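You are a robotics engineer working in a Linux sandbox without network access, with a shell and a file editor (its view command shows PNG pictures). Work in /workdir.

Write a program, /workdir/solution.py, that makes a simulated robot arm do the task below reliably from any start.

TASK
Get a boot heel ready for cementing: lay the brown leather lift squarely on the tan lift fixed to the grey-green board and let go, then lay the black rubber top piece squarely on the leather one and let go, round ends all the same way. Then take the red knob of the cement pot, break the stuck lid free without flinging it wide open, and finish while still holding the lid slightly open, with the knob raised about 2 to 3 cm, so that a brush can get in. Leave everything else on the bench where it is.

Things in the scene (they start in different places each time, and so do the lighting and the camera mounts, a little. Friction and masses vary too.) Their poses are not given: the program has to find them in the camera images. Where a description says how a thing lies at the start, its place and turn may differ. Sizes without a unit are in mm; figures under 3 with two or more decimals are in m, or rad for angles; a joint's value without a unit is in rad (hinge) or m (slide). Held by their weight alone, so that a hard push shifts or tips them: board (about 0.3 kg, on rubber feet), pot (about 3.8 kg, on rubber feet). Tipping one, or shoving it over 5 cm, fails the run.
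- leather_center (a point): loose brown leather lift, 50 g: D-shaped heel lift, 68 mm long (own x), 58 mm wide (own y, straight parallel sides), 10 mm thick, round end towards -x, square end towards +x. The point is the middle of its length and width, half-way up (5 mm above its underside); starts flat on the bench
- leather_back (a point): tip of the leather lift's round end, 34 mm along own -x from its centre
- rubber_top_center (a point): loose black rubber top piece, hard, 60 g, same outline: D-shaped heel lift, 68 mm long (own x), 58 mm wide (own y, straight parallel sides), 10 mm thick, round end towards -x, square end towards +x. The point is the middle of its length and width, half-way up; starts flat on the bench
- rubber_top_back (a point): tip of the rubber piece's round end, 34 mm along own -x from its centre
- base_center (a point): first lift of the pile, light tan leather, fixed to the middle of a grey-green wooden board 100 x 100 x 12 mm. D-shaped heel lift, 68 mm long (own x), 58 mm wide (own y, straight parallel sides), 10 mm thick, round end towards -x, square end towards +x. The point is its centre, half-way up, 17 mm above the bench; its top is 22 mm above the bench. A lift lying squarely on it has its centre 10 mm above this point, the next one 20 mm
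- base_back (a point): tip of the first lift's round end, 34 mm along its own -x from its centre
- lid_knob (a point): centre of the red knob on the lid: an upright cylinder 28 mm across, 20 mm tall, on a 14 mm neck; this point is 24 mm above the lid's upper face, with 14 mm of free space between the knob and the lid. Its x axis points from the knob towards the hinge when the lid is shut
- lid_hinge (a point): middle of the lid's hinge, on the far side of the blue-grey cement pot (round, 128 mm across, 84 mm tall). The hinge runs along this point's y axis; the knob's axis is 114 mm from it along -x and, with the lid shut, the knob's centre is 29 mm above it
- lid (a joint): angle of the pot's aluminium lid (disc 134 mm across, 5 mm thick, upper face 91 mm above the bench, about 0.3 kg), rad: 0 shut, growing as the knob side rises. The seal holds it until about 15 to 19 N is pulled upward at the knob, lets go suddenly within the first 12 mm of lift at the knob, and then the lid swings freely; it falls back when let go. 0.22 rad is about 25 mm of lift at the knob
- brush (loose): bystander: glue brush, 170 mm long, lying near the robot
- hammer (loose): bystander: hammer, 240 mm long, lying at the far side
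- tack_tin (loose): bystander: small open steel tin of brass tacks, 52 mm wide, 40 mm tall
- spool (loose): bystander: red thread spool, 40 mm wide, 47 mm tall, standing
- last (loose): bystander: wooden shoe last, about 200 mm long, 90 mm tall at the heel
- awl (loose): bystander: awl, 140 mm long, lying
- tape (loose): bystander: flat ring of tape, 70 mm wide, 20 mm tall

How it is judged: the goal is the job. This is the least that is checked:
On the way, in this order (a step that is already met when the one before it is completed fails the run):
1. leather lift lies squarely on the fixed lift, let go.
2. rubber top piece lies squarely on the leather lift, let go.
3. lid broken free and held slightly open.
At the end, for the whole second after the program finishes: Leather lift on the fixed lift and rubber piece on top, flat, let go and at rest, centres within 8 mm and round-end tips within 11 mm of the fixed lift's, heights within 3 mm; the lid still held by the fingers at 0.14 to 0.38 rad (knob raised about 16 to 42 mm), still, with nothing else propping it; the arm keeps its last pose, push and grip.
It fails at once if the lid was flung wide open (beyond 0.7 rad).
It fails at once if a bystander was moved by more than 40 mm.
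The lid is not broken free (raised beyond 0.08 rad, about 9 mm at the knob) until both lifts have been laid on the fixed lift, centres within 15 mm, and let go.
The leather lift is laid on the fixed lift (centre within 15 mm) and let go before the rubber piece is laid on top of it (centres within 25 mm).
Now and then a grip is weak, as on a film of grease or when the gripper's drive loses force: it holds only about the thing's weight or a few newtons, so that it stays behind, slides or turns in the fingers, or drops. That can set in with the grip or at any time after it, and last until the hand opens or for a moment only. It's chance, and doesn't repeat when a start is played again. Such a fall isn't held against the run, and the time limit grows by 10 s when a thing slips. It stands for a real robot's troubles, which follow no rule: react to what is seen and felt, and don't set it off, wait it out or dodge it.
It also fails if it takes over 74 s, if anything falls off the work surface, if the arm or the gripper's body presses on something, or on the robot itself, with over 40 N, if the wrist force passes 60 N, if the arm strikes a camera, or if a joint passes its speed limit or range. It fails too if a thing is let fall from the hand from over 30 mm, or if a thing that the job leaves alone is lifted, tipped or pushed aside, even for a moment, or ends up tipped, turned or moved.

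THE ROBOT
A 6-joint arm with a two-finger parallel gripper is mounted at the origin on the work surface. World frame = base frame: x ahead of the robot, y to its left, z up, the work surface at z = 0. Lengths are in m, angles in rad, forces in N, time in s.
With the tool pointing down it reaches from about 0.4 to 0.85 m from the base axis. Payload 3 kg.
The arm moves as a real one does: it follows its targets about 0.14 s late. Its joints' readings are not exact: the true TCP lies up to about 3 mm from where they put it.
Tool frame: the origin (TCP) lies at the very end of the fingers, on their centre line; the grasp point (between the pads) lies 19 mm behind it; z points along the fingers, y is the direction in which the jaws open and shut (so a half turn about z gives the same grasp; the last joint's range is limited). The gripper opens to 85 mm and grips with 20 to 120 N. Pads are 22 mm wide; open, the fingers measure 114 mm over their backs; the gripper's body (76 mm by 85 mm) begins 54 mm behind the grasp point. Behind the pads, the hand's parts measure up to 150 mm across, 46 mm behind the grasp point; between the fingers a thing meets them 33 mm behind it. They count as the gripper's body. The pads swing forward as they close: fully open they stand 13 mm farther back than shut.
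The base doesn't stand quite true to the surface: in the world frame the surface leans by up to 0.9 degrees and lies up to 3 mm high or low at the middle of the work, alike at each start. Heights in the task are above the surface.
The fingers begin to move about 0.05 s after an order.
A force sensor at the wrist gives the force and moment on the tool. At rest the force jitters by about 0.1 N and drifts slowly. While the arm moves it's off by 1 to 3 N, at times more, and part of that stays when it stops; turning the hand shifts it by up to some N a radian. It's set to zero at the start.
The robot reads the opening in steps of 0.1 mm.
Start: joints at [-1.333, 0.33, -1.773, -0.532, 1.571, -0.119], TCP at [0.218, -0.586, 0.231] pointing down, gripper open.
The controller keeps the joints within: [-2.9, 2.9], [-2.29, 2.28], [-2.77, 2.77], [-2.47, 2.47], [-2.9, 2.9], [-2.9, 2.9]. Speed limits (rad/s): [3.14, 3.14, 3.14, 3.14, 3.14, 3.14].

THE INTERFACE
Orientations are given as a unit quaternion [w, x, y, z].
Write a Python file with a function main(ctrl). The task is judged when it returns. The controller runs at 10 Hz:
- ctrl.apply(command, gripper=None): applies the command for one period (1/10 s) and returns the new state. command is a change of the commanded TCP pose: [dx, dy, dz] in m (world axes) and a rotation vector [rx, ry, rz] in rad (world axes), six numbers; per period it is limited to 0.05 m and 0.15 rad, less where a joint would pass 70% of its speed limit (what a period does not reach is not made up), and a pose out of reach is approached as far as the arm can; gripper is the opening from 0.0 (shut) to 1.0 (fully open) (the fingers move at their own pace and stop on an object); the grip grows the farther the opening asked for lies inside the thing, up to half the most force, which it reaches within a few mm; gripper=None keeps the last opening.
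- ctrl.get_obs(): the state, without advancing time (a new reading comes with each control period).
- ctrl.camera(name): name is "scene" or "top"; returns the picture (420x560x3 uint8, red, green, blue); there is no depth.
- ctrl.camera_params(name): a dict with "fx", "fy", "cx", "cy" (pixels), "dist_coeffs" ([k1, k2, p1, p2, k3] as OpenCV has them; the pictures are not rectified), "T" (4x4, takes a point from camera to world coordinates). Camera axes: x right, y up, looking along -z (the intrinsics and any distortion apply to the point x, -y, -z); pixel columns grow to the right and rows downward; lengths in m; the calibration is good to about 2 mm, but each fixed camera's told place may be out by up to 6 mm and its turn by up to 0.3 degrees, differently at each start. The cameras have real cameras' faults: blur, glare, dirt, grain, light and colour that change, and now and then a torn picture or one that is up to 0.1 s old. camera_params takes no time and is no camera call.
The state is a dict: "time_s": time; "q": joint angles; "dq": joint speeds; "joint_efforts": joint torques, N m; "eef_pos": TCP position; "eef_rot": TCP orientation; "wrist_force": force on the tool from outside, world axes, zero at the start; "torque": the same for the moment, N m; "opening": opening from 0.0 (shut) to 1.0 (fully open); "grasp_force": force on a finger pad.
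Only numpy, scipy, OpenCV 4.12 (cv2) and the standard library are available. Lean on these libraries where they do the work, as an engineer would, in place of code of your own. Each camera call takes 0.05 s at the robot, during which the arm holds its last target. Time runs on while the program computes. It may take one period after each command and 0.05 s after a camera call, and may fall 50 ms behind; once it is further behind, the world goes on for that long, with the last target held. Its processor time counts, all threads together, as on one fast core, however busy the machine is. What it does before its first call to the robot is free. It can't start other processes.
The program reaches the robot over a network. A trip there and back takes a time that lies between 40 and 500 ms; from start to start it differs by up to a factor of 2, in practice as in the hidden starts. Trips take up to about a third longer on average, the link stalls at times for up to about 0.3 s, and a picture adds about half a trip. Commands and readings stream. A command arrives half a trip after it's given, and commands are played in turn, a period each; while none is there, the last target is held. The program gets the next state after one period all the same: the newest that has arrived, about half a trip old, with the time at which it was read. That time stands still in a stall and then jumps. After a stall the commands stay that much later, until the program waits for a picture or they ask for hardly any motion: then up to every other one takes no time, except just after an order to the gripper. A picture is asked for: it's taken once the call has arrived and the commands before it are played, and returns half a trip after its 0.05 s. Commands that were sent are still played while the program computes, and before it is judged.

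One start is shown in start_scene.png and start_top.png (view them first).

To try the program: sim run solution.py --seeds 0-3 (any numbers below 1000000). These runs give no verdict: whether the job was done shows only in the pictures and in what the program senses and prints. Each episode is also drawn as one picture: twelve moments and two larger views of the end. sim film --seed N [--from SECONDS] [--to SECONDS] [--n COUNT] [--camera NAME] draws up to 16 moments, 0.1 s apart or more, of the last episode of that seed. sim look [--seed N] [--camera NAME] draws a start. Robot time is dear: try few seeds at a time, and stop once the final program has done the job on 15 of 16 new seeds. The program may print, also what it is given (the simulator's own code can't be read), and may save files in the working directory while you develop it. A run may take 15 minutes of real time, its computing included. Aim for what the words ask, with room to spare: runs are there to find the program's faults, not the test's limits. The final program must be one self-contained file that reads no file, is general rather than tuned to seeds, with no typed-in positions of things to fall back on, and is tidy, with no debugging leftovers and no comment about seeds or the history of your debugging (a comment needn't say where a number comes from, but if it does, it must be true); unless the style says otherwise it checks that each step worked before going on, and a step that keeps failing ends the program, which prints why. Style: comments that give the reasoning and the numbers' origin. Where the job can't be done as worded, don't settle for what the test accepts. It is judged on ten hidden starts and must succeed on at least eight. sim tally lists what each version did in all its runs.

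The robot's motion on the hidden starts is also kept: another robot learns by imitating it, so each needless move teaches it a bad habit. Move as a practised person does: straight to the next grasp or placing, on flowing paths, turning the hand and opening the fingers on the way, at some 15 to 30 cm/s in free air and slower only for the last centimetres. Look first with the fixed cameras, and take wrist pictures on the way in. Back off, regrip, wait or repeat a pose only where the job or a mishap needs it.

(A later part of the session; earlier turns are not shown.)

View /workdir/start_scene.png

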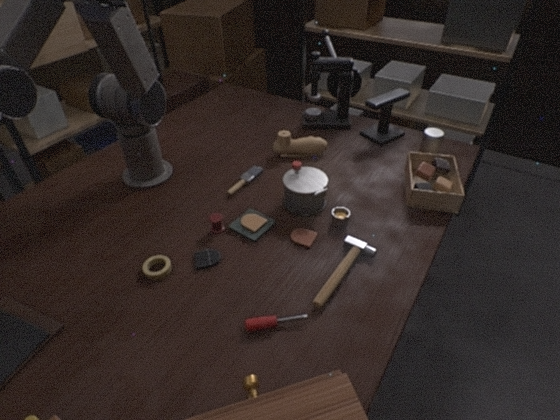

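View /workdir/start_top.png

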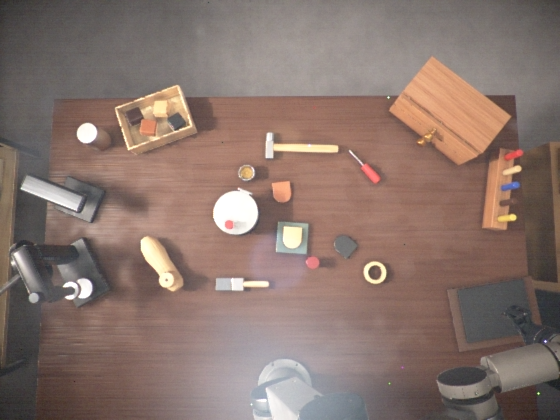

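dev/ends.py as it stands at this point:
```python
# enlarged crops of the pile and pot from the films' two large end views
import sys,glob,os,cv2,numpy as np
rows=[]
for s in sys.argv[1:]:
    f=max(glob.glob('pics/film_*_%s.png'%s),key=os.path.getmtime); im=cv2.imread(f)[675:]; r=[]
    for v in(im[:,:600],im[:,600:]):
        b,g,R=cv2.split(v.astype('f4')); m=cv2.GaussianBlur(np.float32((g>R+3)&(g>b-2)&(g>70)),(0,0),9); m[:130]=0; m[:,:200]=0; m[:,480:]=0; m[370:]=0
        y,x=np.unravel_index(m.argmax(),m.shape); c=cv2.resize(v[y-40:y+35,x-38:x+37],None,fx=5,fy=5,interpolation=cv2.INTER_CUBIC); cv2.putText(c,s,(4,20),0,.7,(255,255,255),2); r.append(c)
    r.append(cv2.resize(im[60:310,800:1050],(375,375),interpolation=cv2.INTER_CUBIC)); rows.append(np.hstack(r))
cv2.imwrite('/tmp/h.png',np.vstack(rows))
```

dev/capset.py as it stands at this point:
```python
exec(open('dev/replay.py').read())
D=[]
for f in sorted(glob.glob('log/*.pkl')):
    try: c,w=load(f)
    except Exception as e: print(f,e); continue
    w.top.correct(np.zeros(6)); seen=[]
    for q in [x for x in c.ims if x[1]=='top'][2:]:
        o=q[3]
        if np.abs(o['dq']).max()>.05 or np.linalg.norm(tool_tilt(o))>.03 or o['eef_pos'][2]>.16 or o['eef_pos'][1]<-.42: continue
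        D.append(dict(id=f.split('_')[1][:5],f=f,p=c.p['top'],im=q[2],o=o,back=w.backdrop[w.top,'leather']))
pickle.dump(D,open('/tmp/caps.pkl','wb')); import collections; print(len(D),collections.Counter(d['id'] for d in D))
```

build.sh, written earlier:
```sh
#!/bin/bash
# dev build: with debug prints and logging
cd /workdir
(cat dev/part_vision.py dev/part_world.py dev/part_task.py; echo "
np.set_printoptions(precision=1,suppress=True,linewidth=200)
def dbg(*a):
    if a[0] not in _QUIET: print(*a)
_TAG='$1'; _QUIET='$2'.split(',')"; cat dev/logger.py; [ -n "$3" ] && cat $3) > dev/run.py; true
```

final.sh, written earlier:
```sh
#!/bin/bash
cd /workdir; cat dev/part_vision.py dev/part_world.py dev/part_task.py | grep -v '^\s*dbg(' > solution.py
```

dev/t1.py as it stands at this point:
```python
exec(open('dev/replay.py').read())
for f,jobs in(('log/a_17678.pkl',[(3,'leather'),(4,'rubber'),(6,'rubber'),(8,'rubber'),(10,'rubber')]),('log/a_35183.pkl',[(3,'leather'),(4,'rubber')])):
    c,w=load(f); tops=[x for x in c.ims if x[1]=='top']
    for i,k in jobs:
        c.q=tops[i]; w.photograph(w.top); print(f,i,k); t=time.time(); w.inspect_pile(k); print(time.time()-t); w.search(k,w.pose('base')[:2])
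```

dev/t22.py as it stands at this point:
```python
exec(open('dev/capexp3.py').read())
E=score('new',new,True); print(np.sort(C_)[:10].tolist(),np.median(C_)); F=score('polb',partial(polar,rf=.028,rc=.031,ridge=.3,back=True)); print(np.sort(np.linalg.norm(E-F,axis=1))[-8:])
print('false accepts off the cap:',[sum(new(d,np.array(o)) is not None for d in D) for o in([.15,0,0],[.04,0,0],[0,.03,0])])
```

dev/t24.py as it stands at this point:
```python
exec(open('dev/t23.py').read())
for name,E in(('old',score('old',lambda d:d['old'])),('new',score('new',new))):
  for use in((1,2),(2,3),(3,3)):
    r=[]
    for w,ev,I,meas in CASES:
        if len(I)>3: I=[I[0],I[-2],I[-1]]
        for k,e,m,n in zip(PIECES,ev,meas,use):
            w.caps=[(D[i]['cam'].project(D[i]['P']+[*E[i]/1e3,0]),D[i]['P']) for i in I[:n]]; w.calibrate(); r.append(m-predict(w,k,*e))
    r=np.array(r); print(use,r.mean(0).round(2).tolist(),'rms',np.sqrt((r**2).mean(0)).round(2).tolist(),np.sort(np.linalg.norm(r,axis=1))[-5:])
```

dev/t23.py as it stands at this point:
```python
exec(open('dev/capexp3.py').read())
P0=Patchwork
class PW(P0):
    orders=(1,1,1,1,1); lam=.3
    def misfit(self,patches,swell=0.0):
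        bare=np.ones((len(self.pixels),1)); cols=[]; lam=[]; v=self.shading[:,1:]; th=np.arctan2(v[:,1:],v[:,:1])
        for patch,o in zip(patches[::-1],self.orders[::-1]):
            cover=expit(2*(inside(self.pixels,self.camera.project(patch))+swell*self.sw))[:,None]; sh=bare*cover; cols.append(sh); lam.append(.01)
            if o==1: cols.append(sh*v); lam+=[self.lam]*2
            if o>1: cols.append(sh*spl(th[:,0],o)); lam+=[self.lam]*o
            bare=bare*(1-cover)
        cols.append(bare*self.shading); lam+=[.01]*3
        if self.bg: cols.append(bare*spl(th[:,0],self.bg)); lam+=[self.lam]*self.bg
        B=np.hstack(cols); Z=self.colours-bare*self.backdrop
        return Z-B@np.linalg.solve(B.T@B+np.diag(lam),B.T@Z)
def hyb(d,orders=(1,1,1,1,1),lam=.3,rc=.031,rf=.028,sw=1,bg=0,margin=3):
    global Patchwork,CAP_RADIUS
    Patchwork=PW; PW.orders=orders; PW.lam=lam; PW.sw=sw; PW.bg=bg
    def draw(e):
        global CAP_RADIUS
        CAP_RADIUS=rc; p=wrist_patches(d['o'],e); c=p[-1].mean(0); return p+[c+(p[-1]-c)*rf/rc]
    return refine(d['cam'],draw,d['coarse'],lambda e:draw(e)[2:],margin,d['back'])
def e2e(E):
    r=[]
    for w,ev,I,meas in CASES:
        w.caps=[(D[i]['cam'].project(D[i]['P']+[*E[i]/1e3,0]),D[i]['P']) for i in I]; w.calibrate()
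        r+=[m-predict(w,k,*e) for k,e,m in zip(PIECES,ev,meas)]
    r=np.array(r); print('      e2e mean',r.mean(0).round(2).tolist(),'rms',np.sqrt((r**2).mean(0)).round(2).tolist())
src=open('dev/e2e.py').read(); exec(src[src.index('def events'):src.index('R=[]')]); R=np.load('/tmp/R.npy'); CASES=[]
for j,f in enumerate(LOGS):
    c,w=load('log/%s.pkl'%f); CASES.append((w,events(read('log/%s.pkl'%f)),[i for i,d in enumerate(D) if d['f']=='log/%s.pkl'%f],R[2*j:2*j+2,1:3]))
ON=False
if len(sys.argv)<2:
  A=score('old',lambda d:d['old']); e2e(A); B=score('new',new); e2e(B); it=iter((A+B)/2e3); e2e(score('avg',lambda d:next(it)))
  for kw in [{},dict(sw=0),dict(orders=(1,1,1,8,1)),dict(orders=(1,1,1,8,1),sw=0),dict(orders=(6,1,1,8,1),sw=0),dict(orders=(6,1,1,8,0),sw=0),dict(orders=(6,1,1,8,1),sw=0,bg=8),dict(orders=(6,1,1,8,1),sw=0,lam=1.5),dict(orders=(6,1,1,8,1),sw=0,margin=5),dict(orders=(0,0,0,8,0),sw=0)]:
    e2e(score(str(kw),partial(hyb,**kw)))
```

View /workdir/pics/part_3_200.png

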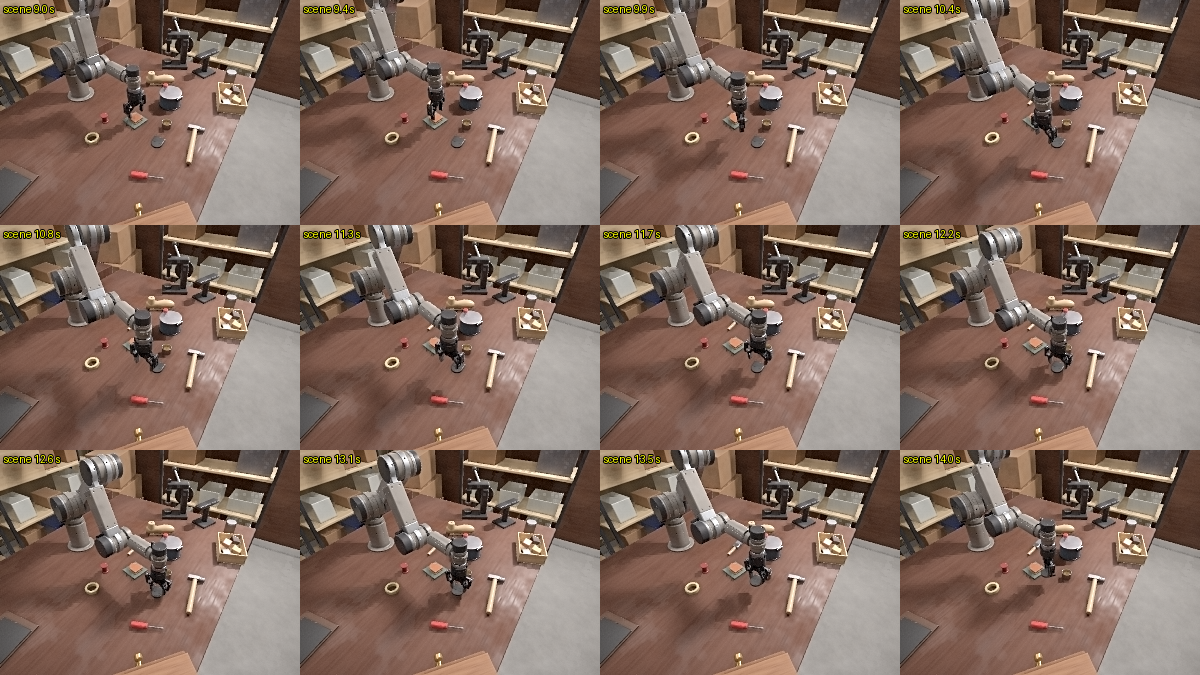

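```bash
cd /workdir && sed -i 's/\bCLIMB\b/SHORT_SPEED/g; s|^SPEED, SHORT_SPEED, TURN = 0.28, 0.2, 1.4 .*|SPEED, SHORT_SPEED = 0.28, 0.2  # m/s across, and on short legs such as up and down\nTURN = 1.4  # rad/s; the controller allows 1.5|' dev/part_task.py && dev/final.sh; awk 'length>100{print FNR": "length}' solution.py; grep -n SHORT_SPEED solution.py; sim run solution.py --seeds 204-207 && python3 dev/ends.py 204 205 206 207
```

View /tmp/h.png

```text
756:SPEED, SHORT_SPEED = 0.28, 0.2  # m/s across, and on short legs such as up and down
853:                np.outer(profile(duration(across, SHORT_SPEED) / PERIOD, BRISK), across))
886:            return np.outer(profile(abs(rise) / SHORT_SPEED / PERIOD, EASE), shift(z=rise))
seed 204: ran (25.2 s, 1.21 s of it while the program computed)
  peaks (forces smoothed over 0.04 s; joint_speed as a share of its limit): {'wrist_N': 19.39, 'joint_speed': 0.29}
  printed:
    The leather piece was seen off by 1.6 mm (centre), 1.6 mm (tip).
    The rubber piece was seen off by 0.9 mm (centre), 1.0 mm (tip).
    Done at 23.9 s, holding the knob 24 mm up.
seed 205: ran (57.93 s, 5.27 s of it while the program computed)
  peaks (forces smoothed over 0.04 s; joint_speed as a share of its limit): {'wrist_N': 23.02, 'joint_speed': 0.51}
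  printed:
    The leather piece is not square; laying it again.
    The leather piece is not square; laying it again.
    The leather piece is not square; laying it again.
    The leather piece is not square; laying it again.
    The leather piece is not square; laying it again.
    Stopped: the leather piece is not square on the pile after 5 tries.
seed 206: ran (35.68 s, 2.08 s of it while the program computed)
  peaks (forces smoothed over 0.04 s; joint_speed as a share of its limit): {'wrist_N': 20.99, 'joint_speed': 0.49}
  printed:
    The rubber piece slipped from the fingers.
    The leather piece was seen off by 0.9 mm (centre), 1.0 mm (tip).
    The rubber piece was seen off by 1.5 mm (centre), 1.1 mm (tip).
    Done at 34.4 s, holding the knob 25 mm up.
seed 207: ran (24.99 s, 1.16 s of it while the program computed)
  peaks (forces smoothed over 0.04 s; joint_speed as a share of its limit): {'wrist_N': 24.79, 'joint_speed': 0.54}
  printed:
    The leather piece was seen off by 2.5 mm (centre), 2.5 mm (tip).
    The rubber piece was seen off by 1.3 mm (centre), 2.6 mm (tip).
    Done at 23.7 s, holding the knob 26 mm up.
seed 204 drawn, picture: /workdir/pics/film_103_204.png
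seed 205 drawn, picture: /workdir/pics/film_103_205.png
seed 206 drawn, picture: /workdir/pics/film_103_206.png
seed 207 drawn, picture: /workdir/pics/film_103_207.png
4 run
```

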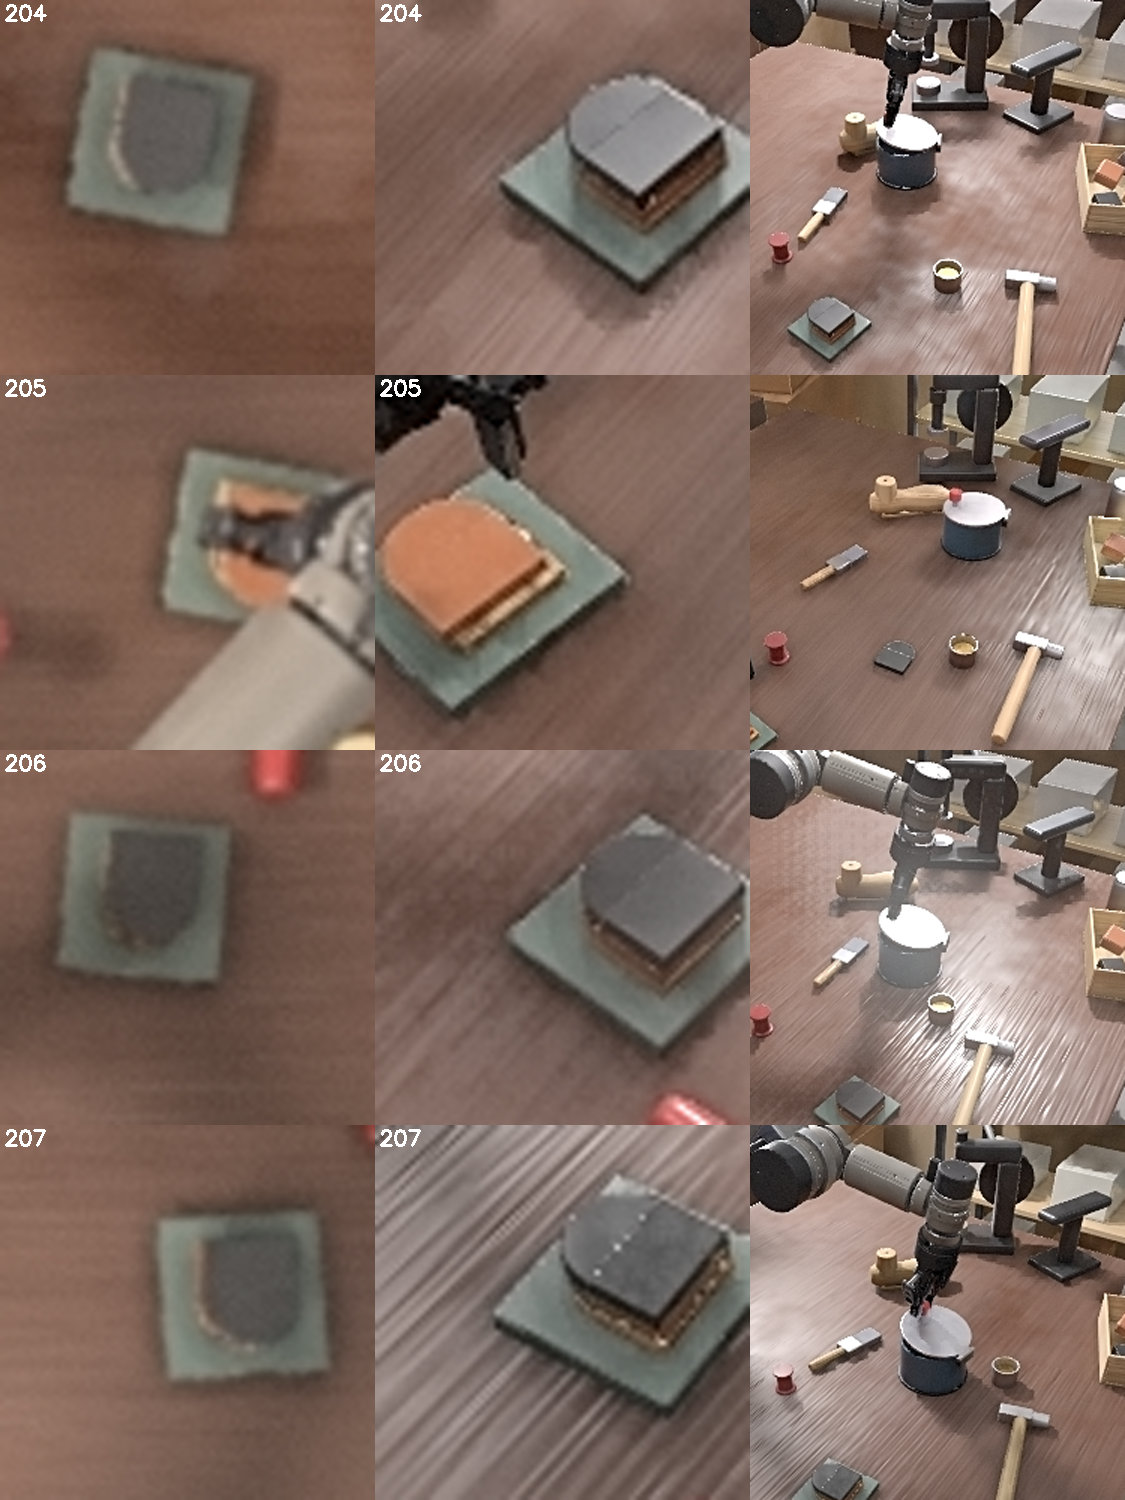

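```bash
cd /workdir && printf '\nTRIES=3\n' > dev/inject3.py; dev/build.sh q "hover,close,swing" dev/inject3.py; sim run dev/run.py --seeds 205
```

```text
seed 205: ran (39.15 s, 2.12 s of it while the program computed)
  peaks (forces smoothed over 0.04 s; joint_speed as a share of its limit): {'wrist_N': 18.33, 'joint_speed': 0.51}
  printed:
    log /workdir/log/q_48378
    base [86.8 88.6]
    leather [76.3 46.3]
    rubber [47.3 48.7]
    lid [75.2 72.2]
    knob [96.3 85.2]
    options [(1.6, 2), (3.8, 0), (6.7, 3), (8.0, 1)]
    cap [12.5 -4.1] 0.43
    grip leather 56.0 34.5 [-3.4 -0.6 12.7] [ 0.2 -0.2  0.9] 6.6417
    set down 1.0 [-0.5 -0.5 -0.6 -0.5 -0.3 -0.4 -0.6 -0.3 -0.4] [-1.   1.4  2.7] [ 0.1 -0.3  1.8] 10.2417
    options [(2.2, 0), (7.1, 2), (7.4, 1)]
    cap [-9.4  2.5] 1.11
    spot leather top 0.7 [ 411. -285.  345.]
    fits [(array([-21.6,   9.7]), -1.7, 32, -20.35), (array([-21.7,   9.8]), -1.5, 32, -20.37)]
    fits [(array([-21.9,   9.9]), -1.5, 32, -39.82), (array([-22. ,   9.9]), -1.7, 32, -39.82), (array([-19.1,   7.1]), 93.3, 32, -36.71), (array([-18.3,   6.9]), 129.9, 32, -36.29), (array([-19.2,   9.3]), 177.3, 32, -36.82), (array([-18.3,  12.3]), -137.9, 32, -36.26), (array([-18.3,  12.4]), -94.9, 32, -36.68), (array([-21.9,   9.8]), -1.7, 32, -39.81)]
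    fits [(array([-22. ,   9.9]), -1.5, 32, -40.73)]
    The leather piece is not square; laying it again.
    options [(0.9, 0), (1.3, 2), (4.2, 3), (6.1, 1)]
    cap [-2.9  4.6] 0.79
    grip leather 56.1 35.3 [-5.2  4.6 14.7] [ 0.1 -0.3  0.8] 18.05
    set down -0.0 [-0.5 -0.8 -0.7 -0.5 -0.6 -0.3 -0.3 -0.1  0.1 -0.   1.4] [-2.8  3.1  9.2] [ 0.2 -0.4  2. ] 20.25
    options [(1.9, 0), (4.8, 2), (5.1, 1)]
    cap [-3.1  0.9] 1.07
    spot leather top 0.76 [ 432. -303.  345.]
    fits [(array([1.5, 0.5]), -1.0, 32, -21.17), (array([1.5, 0.2]), -1.2, 32, -21.19)]
    grip rubber 56.2 41.5 [-9.4  0.5 20.9] [0.4 0.7 1.2] 24.3833
    set down 0.5 [-1.1 -1.  -0.6 -0.9 -0.3 -0.5 -0.3 -0.4 -0.6  0.6] [-2.3  2.7  7.5] [ 0.2 -0.4  2. ] 27.5833
    cap [-5.9  2.3] 1.08
    spot rubber top 0.74 [ 432. -303.  345.]
    fits [(array([ 0.7, -0.7]), -0.5, 42, -19.36), (array([ 0.8, -0.9]), -0.6, 42, -19.4)]
    lidfit 24.179203061806664 0.11 2.65
    raised 26.11900162046149 25.78048071580927 25.86826697892272 [ 6.7  3.7 -7.9] 36.2917
    The leather piece was seen off by 1.5 mm (centre), 1.8 mm (tip).
    The rubber piece was seen off by 1.0 mm (centre), 0.8 mm (tip).
    Done at 36.3 s, holding the knob 26 mm up.
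    after end: drift [0.1 0.  0.1 0.  0. ] grip [25.9 60.6] [ 7.4  4.3 -7.9]
seed 205 drawn, picture: /workdir/pics/film_104_205.png
1 run
```

```bash
cd /workdir && cat > dev/t28.py <<'EOF'
exec(open('dev/replay.py').read())
c,w=load(sys.argv[1]); w.top.correct(np.zeros(6)); ims=[]; bk=[]
for q in [x for x in c.ims if x[1]=='top'][2:]:
    o=q[3]; P=o['eef_pos']+tool_turn(o).apply([0,0,-CAP_ABOVE_TCP]); w.top.develop([q[2]]); px=find_cap(w.top,w.backdrop[w.top,'leather'],P); u,v=w.top.project(P).astype(int)
    for src,out in((cv2.remap(q[2],*w.top.undistortion,cv2.INTER_CUBIC),ims),(cv2.remap(c.ims[0][2],*w.top.undistortion,cv2.INTER_CUBIC),bk)):
        im=cv2.resize(src[v-25:v+25,u-25:u+25],None,fx=6,fy=6,interpolation=cv2.INTER_CUBIC)
        if px is not None: cv2.circle(im,tuple(int(t) for t in (px-[u-25,v-25]+.5)*6),76,(255,0,0))
        out.append(im[...,::-1])
cv2.imwrite('/tmp/h.png',np.vstack([np.hstack(ims),np.hstack(bk)]))
EOF
OMP_NUM_THREADS=1 python3 dev/t28.py log/q_48378.pkl
```

View /tmp/h.png

```text
    cap [12.3 -1.8] 0.65
    cap [-0.8  1.1] 0.82
    cap [-2.3 -2.1] 0.84
    cap [-2.  -1.6] 0.84
    cap [-3.5  0.7] 0.87
    cap [-2.5  0.1] 0.98
    cap [-2.8  0.2] 1.3
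```

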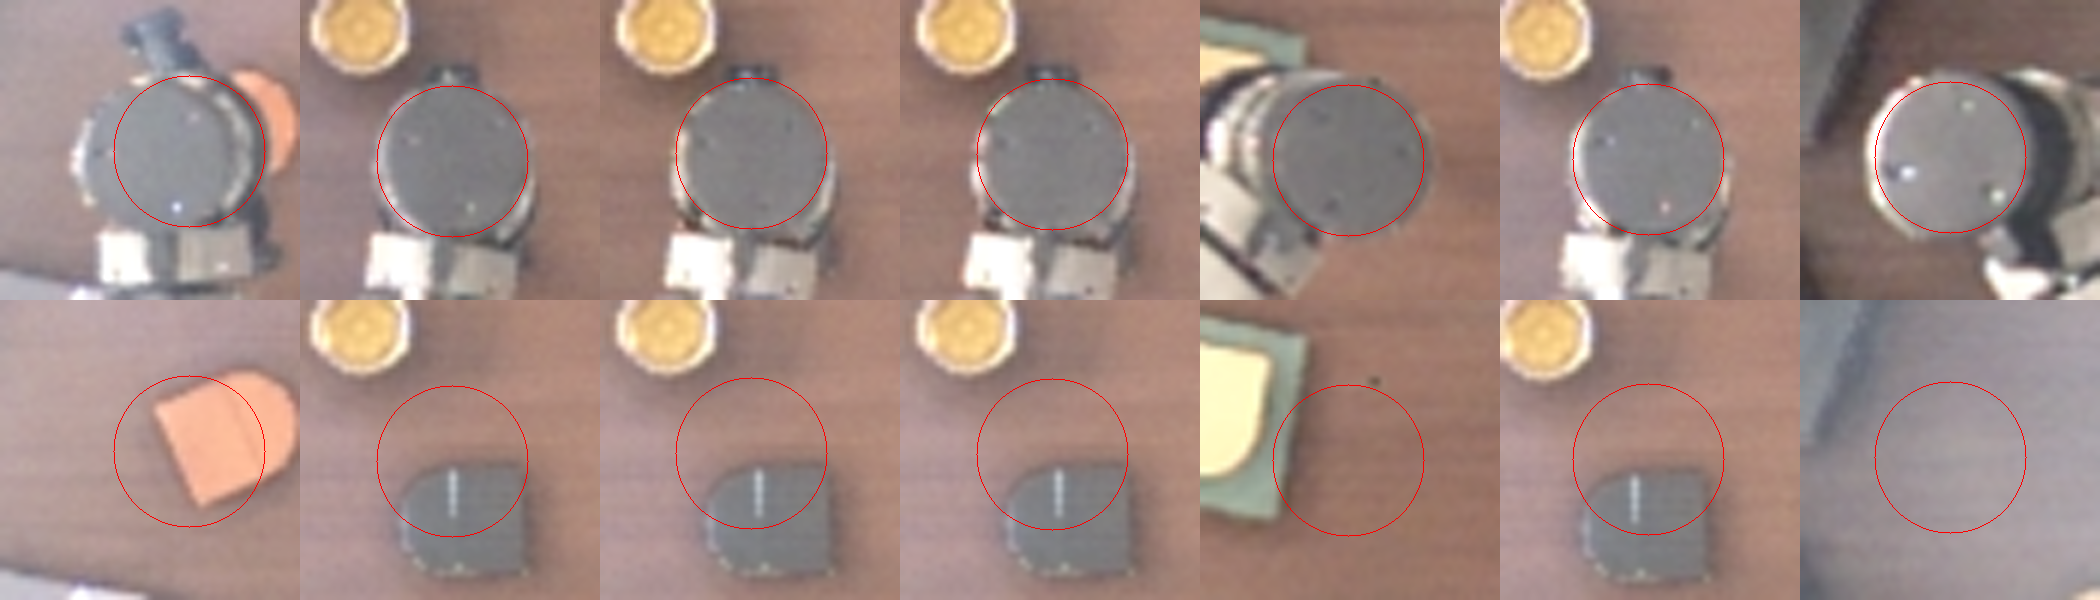

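```bash
cd /workdir && OMP_NUM_THREADS=1 python3 dev/capset.py && rm /tmp/old.pkl && cat > dev/t29.py <<'EOF'
exec(open('dev/capexp3.py').read())
import copy
rng=np.random.default_rng(0)
# truth: per-start robust model of old+new
for d in D: d['pol']=polar(d,rf=.028,rc=.031,ridge=.3)
print('old vs pol worst',np.sort([np.linalg.norm(d['old']-d['pol'])*1e3 for d in D])[-5:],[ (d['old']*1e3,d['pol']*1e3) for d in D if d['id']=='48378'])
# stress set: paste a coloured block beside the arm, and shift the expected place
S=[]
keep=[d for i,d in enumerate(D) if d['id'] not in('17678','35183') or i%5==0]
for d in keep:
  for rep in range(4):
    cam=copy.copy(d['cam']); pic=cam.picture.copy(); t=d['pol']
    if rep:
        arm=cam.silhouette(wrist_patches(d['o'],t)); c=cam.project(d['P']+[*t,0]); a=rng.uniform(0,6.28); m=np.zeros(arm.shape,'f4')
        cv2.circle(m,np.int32(c+heading(a)*rng.uniform(10,20)),11,1,-1); m=cv2.GaussianBlur(m*~arm,(0,0),.7)[...,None]
        col=np.median(d['back'],axis=(0,1))+[[.45,.15,.2],[.6,-.2,.0],[-.3,-.3,-.1]][rep-1]; pic=np.float32(pic*(1-m)+m*col)
    cam.picture=pic; off=t+rng.uniform(-.007,.007,2)
    S.append(dict(cam=cam,P=d['P']+[*off,0],o={**d['o'],'eef_pos':d['o']['eef_pos']+[*off,0]},back=d['back'],truth=t-off,id=d['id'],rep=rep))
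pickle.dump(S,open('/tmp/S.pkl','wb'))
EOF
OMP_NUM_THREADS=1 python3 dev/t29.py
cat > dev/t30.py <<'EOF'
exec(open('dev/capexp3.py').read())
S=pickle.load(open('/tmp/S.pkl','rb'))
def ev(name,fn):
    t=time.process_time(); r=[fn(s) for s in S]; t=(time.process_time()-t)/len(S)
    e=np.array([np.linalg.norm(x-s['truth'])*1e3 if x is not None else np.nan for x,s in zip(r,S)])
    print(name.ljust(30),'n',len(e),'none',np.isnan(e).sum(),'med %.1f'%np.nanmedian(e),'>3:',(e>3).sum(),'>5:',(e>5).sum(),'>8:',(e>8).sum(),'%.0f ms'%(t*1e3),collections.Counter(s['id'] for s,x in zip(S,e) if x>5)); return e
def towm(s,c):
    cam=s['cam']; P=s['P']; r=np.linalg.solve(cam.projection,[*c,1]); return (cam.position+r*(P[2]-cam.position[2])/r[2]-P)[:2]
def maps(s,rf=.026,re=.0295,k=3,h=2):
    cam=s['cam']; ex=cam.project(s['P']); sc=np.linalg.norm(cam.project(s['P']+[.001,0,0])-ex)/.001; u,v=np.int32(ex+.5); R=24
    pic=cv2.GaussianBlur(cam.picture[v-R:v+R+1,u-R:u+R+1],(0,0),.8); gx,gy=cv2.Sobel(pic,-1,1,0),cv2.Sobel(pic,-1,0,1); size=np.hypot(gx,gy)
    grain=np.percentile(size,30,axis=(0,1)); z=np.sqrt(((size/grain)**2).sum(2)); scale=np.sqrt(z**2+(k*1.7)**2)
    yy,xx=np.mgrid[-16:17,-16:17]; rr=np.hypot(xx,yy); ring=np.exp(-.5*((rr-re*sc)/1.0)**2); ring/=ring.sum(); disc=expit(2*(rf*sc-1-rr)); disc/=disc.sum(); nx,ny=xx/(rr+1e-6),yy/(rr+1e-6)
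    a,b=gx/grain/scale[...,None],gy/grain/scale[...,None]; F=lambda im,kk:cv2.filter2D(np.float32(im),-1,np.float32(kk))
    rad=F((a*a).sum(2),ring*nx*nx)+F((b*b).sum(2),ring*ny*ny)+2*F((a*b).sum(2),ring*nx*ny); ins=F((z/scale)**2,disc)
    g=np.stack(np.mgrid[-R:R+1,-R:R+1][::-1],-1)+[u,v]; ok=np.abs(g-ex).max(-1)<.013*sc
    return rad,ins,g,ok
def edge(s,w=1,**kw):
    rad,ins,g,ok=maps(s,**kw); m=np.where(ok,rad-w*ins,-9); return towm(s,g.reshape(-1,2)[m.argmax()])
if __name__!='y' and len(sys.argv)<2:
    ev('new',lambda s:(lambda c:None if c is None else towm(s,c))(find_cap(s['cam'],s['back'],s['P'])))
    ev('old',old); ev('old coarse',lambda s:s['coarse'])
    for kw in[{},dict(w=0),dict(w=2),dict(w=4),dict(k=2),dict(k=5),dict(re=.031),dict(re=.028),dict(rf=.028,w=2)]: ev(str(kw),partial(edge,**kw))
EOF
OMP_NUM_THREADS=1 python3 dev/t30.py
```

```text
163 Counter({'17678': 56, '35183': 39, '48832': 9, '24640': 8, '48378': 7, '37266': 6, '51965': 6, '18734': 5, '29107': 3, '42137': 3, '14474': 3, '27631': 3, '28044': 3, '49631': 3, '54485': 3, '54798': 3, '25097': 3})
old vs pol worst [3.5 4.2 5.  5.4 6.7] [(array([ 2. , -6.6]), array([  4.3, -11.1])), (array([0.6, 0.2]), array([0.6, 0.3])), (array([1.5, 1.3]), array([1.8, 2.2])), (array([1.5, 1.2]), array([1.3, 1.4])), (array([0.6, 6.2]), array([-0.1,  4.4])), (array([-0.3,  2.9]), array([0.1, 2.4])), (array([0.6, 3.6]), array([-0.1,  2.9]))]
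Traceback (most recent call last):
  File "/workdir/dev/t29.py", line 19, in <module>
    pickle.dump(S,open('/tmp/S.pkl','wb'))
    ~~~~~~~~~~~^^^^^^^^^^^^^^^^^^^^^^^^^^^
_pickle.PicklingError: Can't pickle <class 'x.Camera'>: import of module 'x' failed
Traceback (most recent call last):
  File "/workdir/dev/t30.py", line 2, in <module>
    S=pickle.load(open('/tmp/S.pkl','rb'))
EOFError: Ran out of input
```

```bash
cd /workdir && python3 - <<'EOF'
s=open('dev/t29.py').read()
s=s.replace("# stress set","""for k in set(d['id'] for d in D):
    I=[d for d in D if d['id']==k]; A=[]
    for d in I:
        r=d['P']-d['cam'].position; s=r[:2]/-r[2]; A+=[[1,0,s[0],-s[1]],[0,1,s[1],s[0]]]
    A=np.array(A); b=np.concatenate([(d['old']+d['pol'])/2 for d in I])*1e3
    x=least_squares(lambda x:np.r_[A@x-b,.3*x[2:]],np.r_[np.median(b.reshape(-1,2),0),0,0],loss='cauchy',f_scale=1.5).x
    for d,t in zip(I,(A@x).reshape(-1,2)): d['pol']=t/1e3
# stress set""").replace("pickle.dump(S,open('/tmp/S.pkl','wb'))","")
open('dev/t29.py','w').write(s)
s=open('dev/t30.py').read()
s=s.replace("exec(open('dev/capexp3.py').read())\nS=pickle.load(open('/tmp/S.pkl','rb'))","exec(open('dev/t29.py').read())")
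open('dev/t30.py','w').write(s)
EOF
OMP_NUM_THREADS=1 python3 dev/t30.py | tail -12
```

```text
new                            n 352 none 5 med 1.2 >3: 22 >5: 5 >8: 2 39 ms Counter({'48378': 2, '29107': 1, '28044': 1, '35183': 1})
old                            n 352 none 0 med 1.1 >3: 43 >5: 7 >8: 2 62 ms Counter({'48378': 5, '29107': 1, '51965': 1})
old coarse                     n 352 none 0 med 2.5 >3: 114 >5: 17 >8: 1 0 ms Counter({'48378': 4, '28044': 3, '17678': 2, '29107': 2, '48832': 2, '35183': 1, '18734': 1, '24640': 1, '37266': 1})
{}                             n 352 none 0 med 1.4 >3: 31 >5: 2 >8: 0 3 ms Counter({'29107': 1, '24640': 1})
{'w': 0}                       n 352 none 0 med 1.5 >3: 47 >5: 6 >8: 2 3 ms Counter({'24640': 3, '28044': 2, '48378': 1})
{'w': 2}                       n 352 none 0 med 1.5 >3: 31 >5: 1 >8: 0 3 ms Counter({'24640': 1})
{'w': 4}                       n 352 none 0 med 1.7 >3: 32 >5: 4 >8: 3 3 ms Counter({'24640': 3, '29107': 1})
{'k': 2}                       n 352 none 0 med 1.6 >3: 31 >5: 2 >8: 0 3 ms Counter({'29107': 1, '24640': 1})
{'k': 5}                       n 352 none 0 med 1.4 >3: 32 >5: 1 >8: 0 3 ms Counter({'48378': 1})
{'re': 0.031}                  n 352 none 0 med 1.8 >3: 60 >5: 2 >8: 0 3 ms Counter({'24640': 1, '48378': 1})
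{'re': 0.028}                  n 352 none 0 med 1.4 >3: 20 >5: 1 >8: 0 3 ms Counter({'29107': 1})
{'rf': 0.028, 'w': 2}          n 352 none 0 med 1.6 >3: 32 >5: 4 >8: 3 3 ms Counter({'24640': 3, '29107': 1})
```

```bash
cd /workdir && cat > dev/t31.py <<'EOF'
import sys; sys.argv=[0,'x']
exec(open('dev/t30.py').read())
src=open('dev/t23.py').read(); exec(src[src.index('def e2e'):src.index('if len(sys.argv)<2')])
def fine(s,re=.028,rw=.0025,rf=.023,k=5,w=1,blur=.002,full=False,cell=.001):
    cam=s['cam']; n=int(.052/cell); g=np.moveaxis(np.mgrid[-n:n+1,-n:n+1],0,-1)*cell
    plan=cv2.remap(cam.picture,np.float32(cam.project(np.insert(g,2,0,axis=-1)+s['P'])),None,cv2.INTER_CUBIC)
    plan=cv2.GaussianBlur(plan,(0,0),blur/cell); G=np.stack([cv2.Sobel(plan,-1,0,1),cv2.Sobel(plan,-1,1,0)],-1)
    G/=np.percentile(np.linalg.norm(G,axis=-1),30,axis=(0,1))[:,None]+1e-6
    T=np.einsum('xyci,xycj->xyij',G,G); T/=(np.trace(T,axis1=2,axis2=3)+3*k*k)[...,None,None]
    m=int(.013/cell); kg=g[m:-m,m:-m]; r=np.linalg.norm(kg,axis=-1); ring=np.exp(-.5*((r-re)/rw)**2); disc=expit((rf-r)/.0012); u=kg/(r+1e-9)[...,None]
    K=(ring/ring.sum())[...,None,None]*u[...,None]*u[...,None,:]-w*(disc/disc.sum())[...,None,None]*np.eye(2)
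    M=cv2.matchTemplate(np.float32(T.reshape(2*n+1,2*n+1,4)),np.float32(K.reshape(*r.shape,4)),cv2.TM_CCORR)
    M=cv2.resize(M,None,fx=5,fy=5,interpolation=cv2.INTER_CUBIC); i=np.array(np.unravel_index(M.argmax(),M.shape)); PK.append(M.max())
    return ((i+.5)/5-.5-m)*cell
def both(s,**kw):
    e=fine(s,**kw); return (e+polar({**s,'old':e},rf=.028,rc=.031,ridge=.3,back=True))/2
PK=[]
def full(name,fn):
    e2e(score(name,fn)); ev('      stress',fn)
if __name__=='x' and not os.environ.get('LIB'):
  full('new',lambda s:(lambda c:np.zeros(2) if c is None else towm(s,c))(find_cap(s['cam'],s['back'],s['P'])))
  for kw in [{},dict(re=.0295),dict(re=.0265),dict(rw=.0015),dict(rw=.0015,re=.029),dict(k=3),dict(k=8),dict(blur=.0012),dict(blur=.003),dict(w=2),dict(w=.5),dict(rf=.025)]:
    full(str(kw),partial(fine,**kw))
  full('both',both)
EOF
OMP_NUM_THREADS=1 python3 dev/t31.py | tail -42
```

```text
new                          big [0.68, 1.09] small rms 1.61 max 4.33  dh -1.4  vs old [-0.6  0.1]  37 ms
      e2e mean [-0.54, 0.29] rms [1.62, 1.44]
      stress                   n 352 none 0 med 1.3 >3: 27 >5: 10 >8: 3 36 ms Counter({'48378': 4, '17678': 3, '29107': 1, '28044': 1, '35183': 1})
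{}                           big [0.68, 1.73] small rms 1.44 max 3.84  dh -0.1  vs old [-0.3 -0.2]  6 ms
      e2e mean [-0.93, 0.77] rms [1.94, 1.7]
      stress                   n 352 none 0 med 1.2 >3: 37 >5: 5 >8: 0 6 ms Counter({'28044': 2, '35183': 2, '29107': 1})
{'re': 0.0295}               big [0.76, 1.38] small rms 1.17 max 2.46  dh -0.4  vs old [-0.3  0.1]  6 ms
      e2e mean [-0.88, 0.3] rms [1.86, 1.64]
      stress                   n 352 none 0 med 1.1 >3: 13 >5: 0 >8: 0 6 ms Counter()
{'re': 0.0265}               big [0.86, 2.42] small rms 2.36 max 5.67  dh 0.5  vs old [-0.3 -0.4]  5 ms
      e2e mean [-1.01, 1.23] rms [2.16, 2.02]
      stress                   n 352 none 0 med 2.0 >3: 77 >5: 30 >8: 4 5 ms Counter({'28044': 6, '35183': 5, '37266': 5, '29107': 4, '54798': 4, '51965': 3, '49631': 1, '48832': 1, '48378': 1})
{'rw': 0.0015}               big [0.71, 1.97] small rms 1.57 max 4.26  dh -0.5  vs old [-0.4 -0.1]  5 ms
      e2e mean [-0.84, 0.97] rms [1.95, 1.73]
      stress                   n 352 none 0 med 1.5 >3: 47 >5: 9 >8: 0 6 ms Counter({'35183': 4, '28044': 3, '29107': 1, '54798': 1})
{'rw': 0.0015, 're': 0.029}  big [0.74, 1.77] small rms 1.28 max 3.16  dh 0.1  vs old [-0.2  0. ]  5 ms
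      e2e mean [-0.92, 0.55] rms [2.0, 1.74]
      stress                   n 352 none 0 med 1.3 >3: 29 >5: 4 >8: 0 6 ms Counter({'28044': 2, '29107': 1, '35183': 1})
{'k': 3}                     big [0.65, 1.1] small rms 1.24 max 3.13  dh -0.6  vs old [-0.4 -0.1]  6 ms
      e2e mean [-0.78, 0.67] rms [1.84, 1.67]
      stress                   n 352 none 0 med 1.0 >3: 13 >5: 1 >8: 0 5 ms Counter({'29107': 1})
{'k': 8}                     big [0.76, 2.41] small rms 1.95 max 4.57  dh 0.3  vs old [-0.1 -0.3]  5 ms
      e2e mean [-1.2, 0.79] rms [2.1, 1.7]
      stress                   n 352 none 0 med 1.8 >3: 55 >5: 18 >8: 3 6 ms Counter({'35183': 7, '48378': 3, '29107': 2, '28044': 2, '54798': 2, '37266': 1, '51965': 1})
{'blur': 0.0012}             big [0.68, 1.61] small rms 1.55 max 4.31  dh 0.3  vs old [-0.3 -0.2]  6 ms
      e2e mean [-0.99, 0.86] rms [1.99, 1.87]
      stress                   n 352 none 0 med 1.4 >3: 39 >5: 6 >8: 1 6 ms Counter({'28044': 3, '29107': 1, '54798': 1, '35183': 1})
{'blur': 0.003}              big [0.69, 1.82] small rms 1.73 max 4.44  dh -0.2  vs old [-0.3 -0. ]  5 ms
      e2e mean [-0.86, 0.51] rms [1.85, 1.58]
      stress                   n 352 none 0 med 1.2 >3: 24 >5: 4 >8: 1 6 ms Counter({'29107': 2, '35183': 1, '48378': 1})
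{'w': 2}                     big [0.66, 1.4] small rms 1.68 max 4.35  dh 1.0  vs old [-0.3  0.1]  6 ms
      e2e mean [-0.73, 0.48] rms [1.84, 1.85]
      stress                   n 352 none 0 med 1.1 >3: 24 >5: 4 >8: 0 6 ms Counter({'29107': 2, '28044': 2})
{'w': 0.5}                   big [0.71, 1.99] small rms 1.86 max 4.32  dh 0.0  vs old [-0.2 -0.3]  6 ms
      e2e mean [-1.07, 0.79] rms [2.0, 1.71]
      stress                   n 352 none 0 med 1.4 >3: 44 >5: 9 >8: 2 6 ms Counter({'35183': 4, '28044': 2, '29107': 1, '51965': 1, '48378': 1})
{'rf': 0.025}                big [0.65, 1.6] small rms 1.36 max 3.64  dh -0.3  vs old [-0.4 -0.1]  6 ms
      e2e mean [-0.87, 0.71] rms [1.89, 1.66]
      stress                   n 352 none 0 med 1.1 >3: 30 >5: 4 >8: 0 6 ms Counter({'28044': 2, '29107': 1, '35183': 1})
both                         big [0.62, 1.35] small rms 1.20 max 2.79  dh -0.5  vs old [-0.4 -0. ]  15 ms
      e2e mean [-0.8, 0.62] rms [1.77, 1.55]
      stress                   n 352 none 0 med 1.0 >3: 13 >5: 2 >8: 0 15 ms Counter({'29107': 1, '28044': 1})
```

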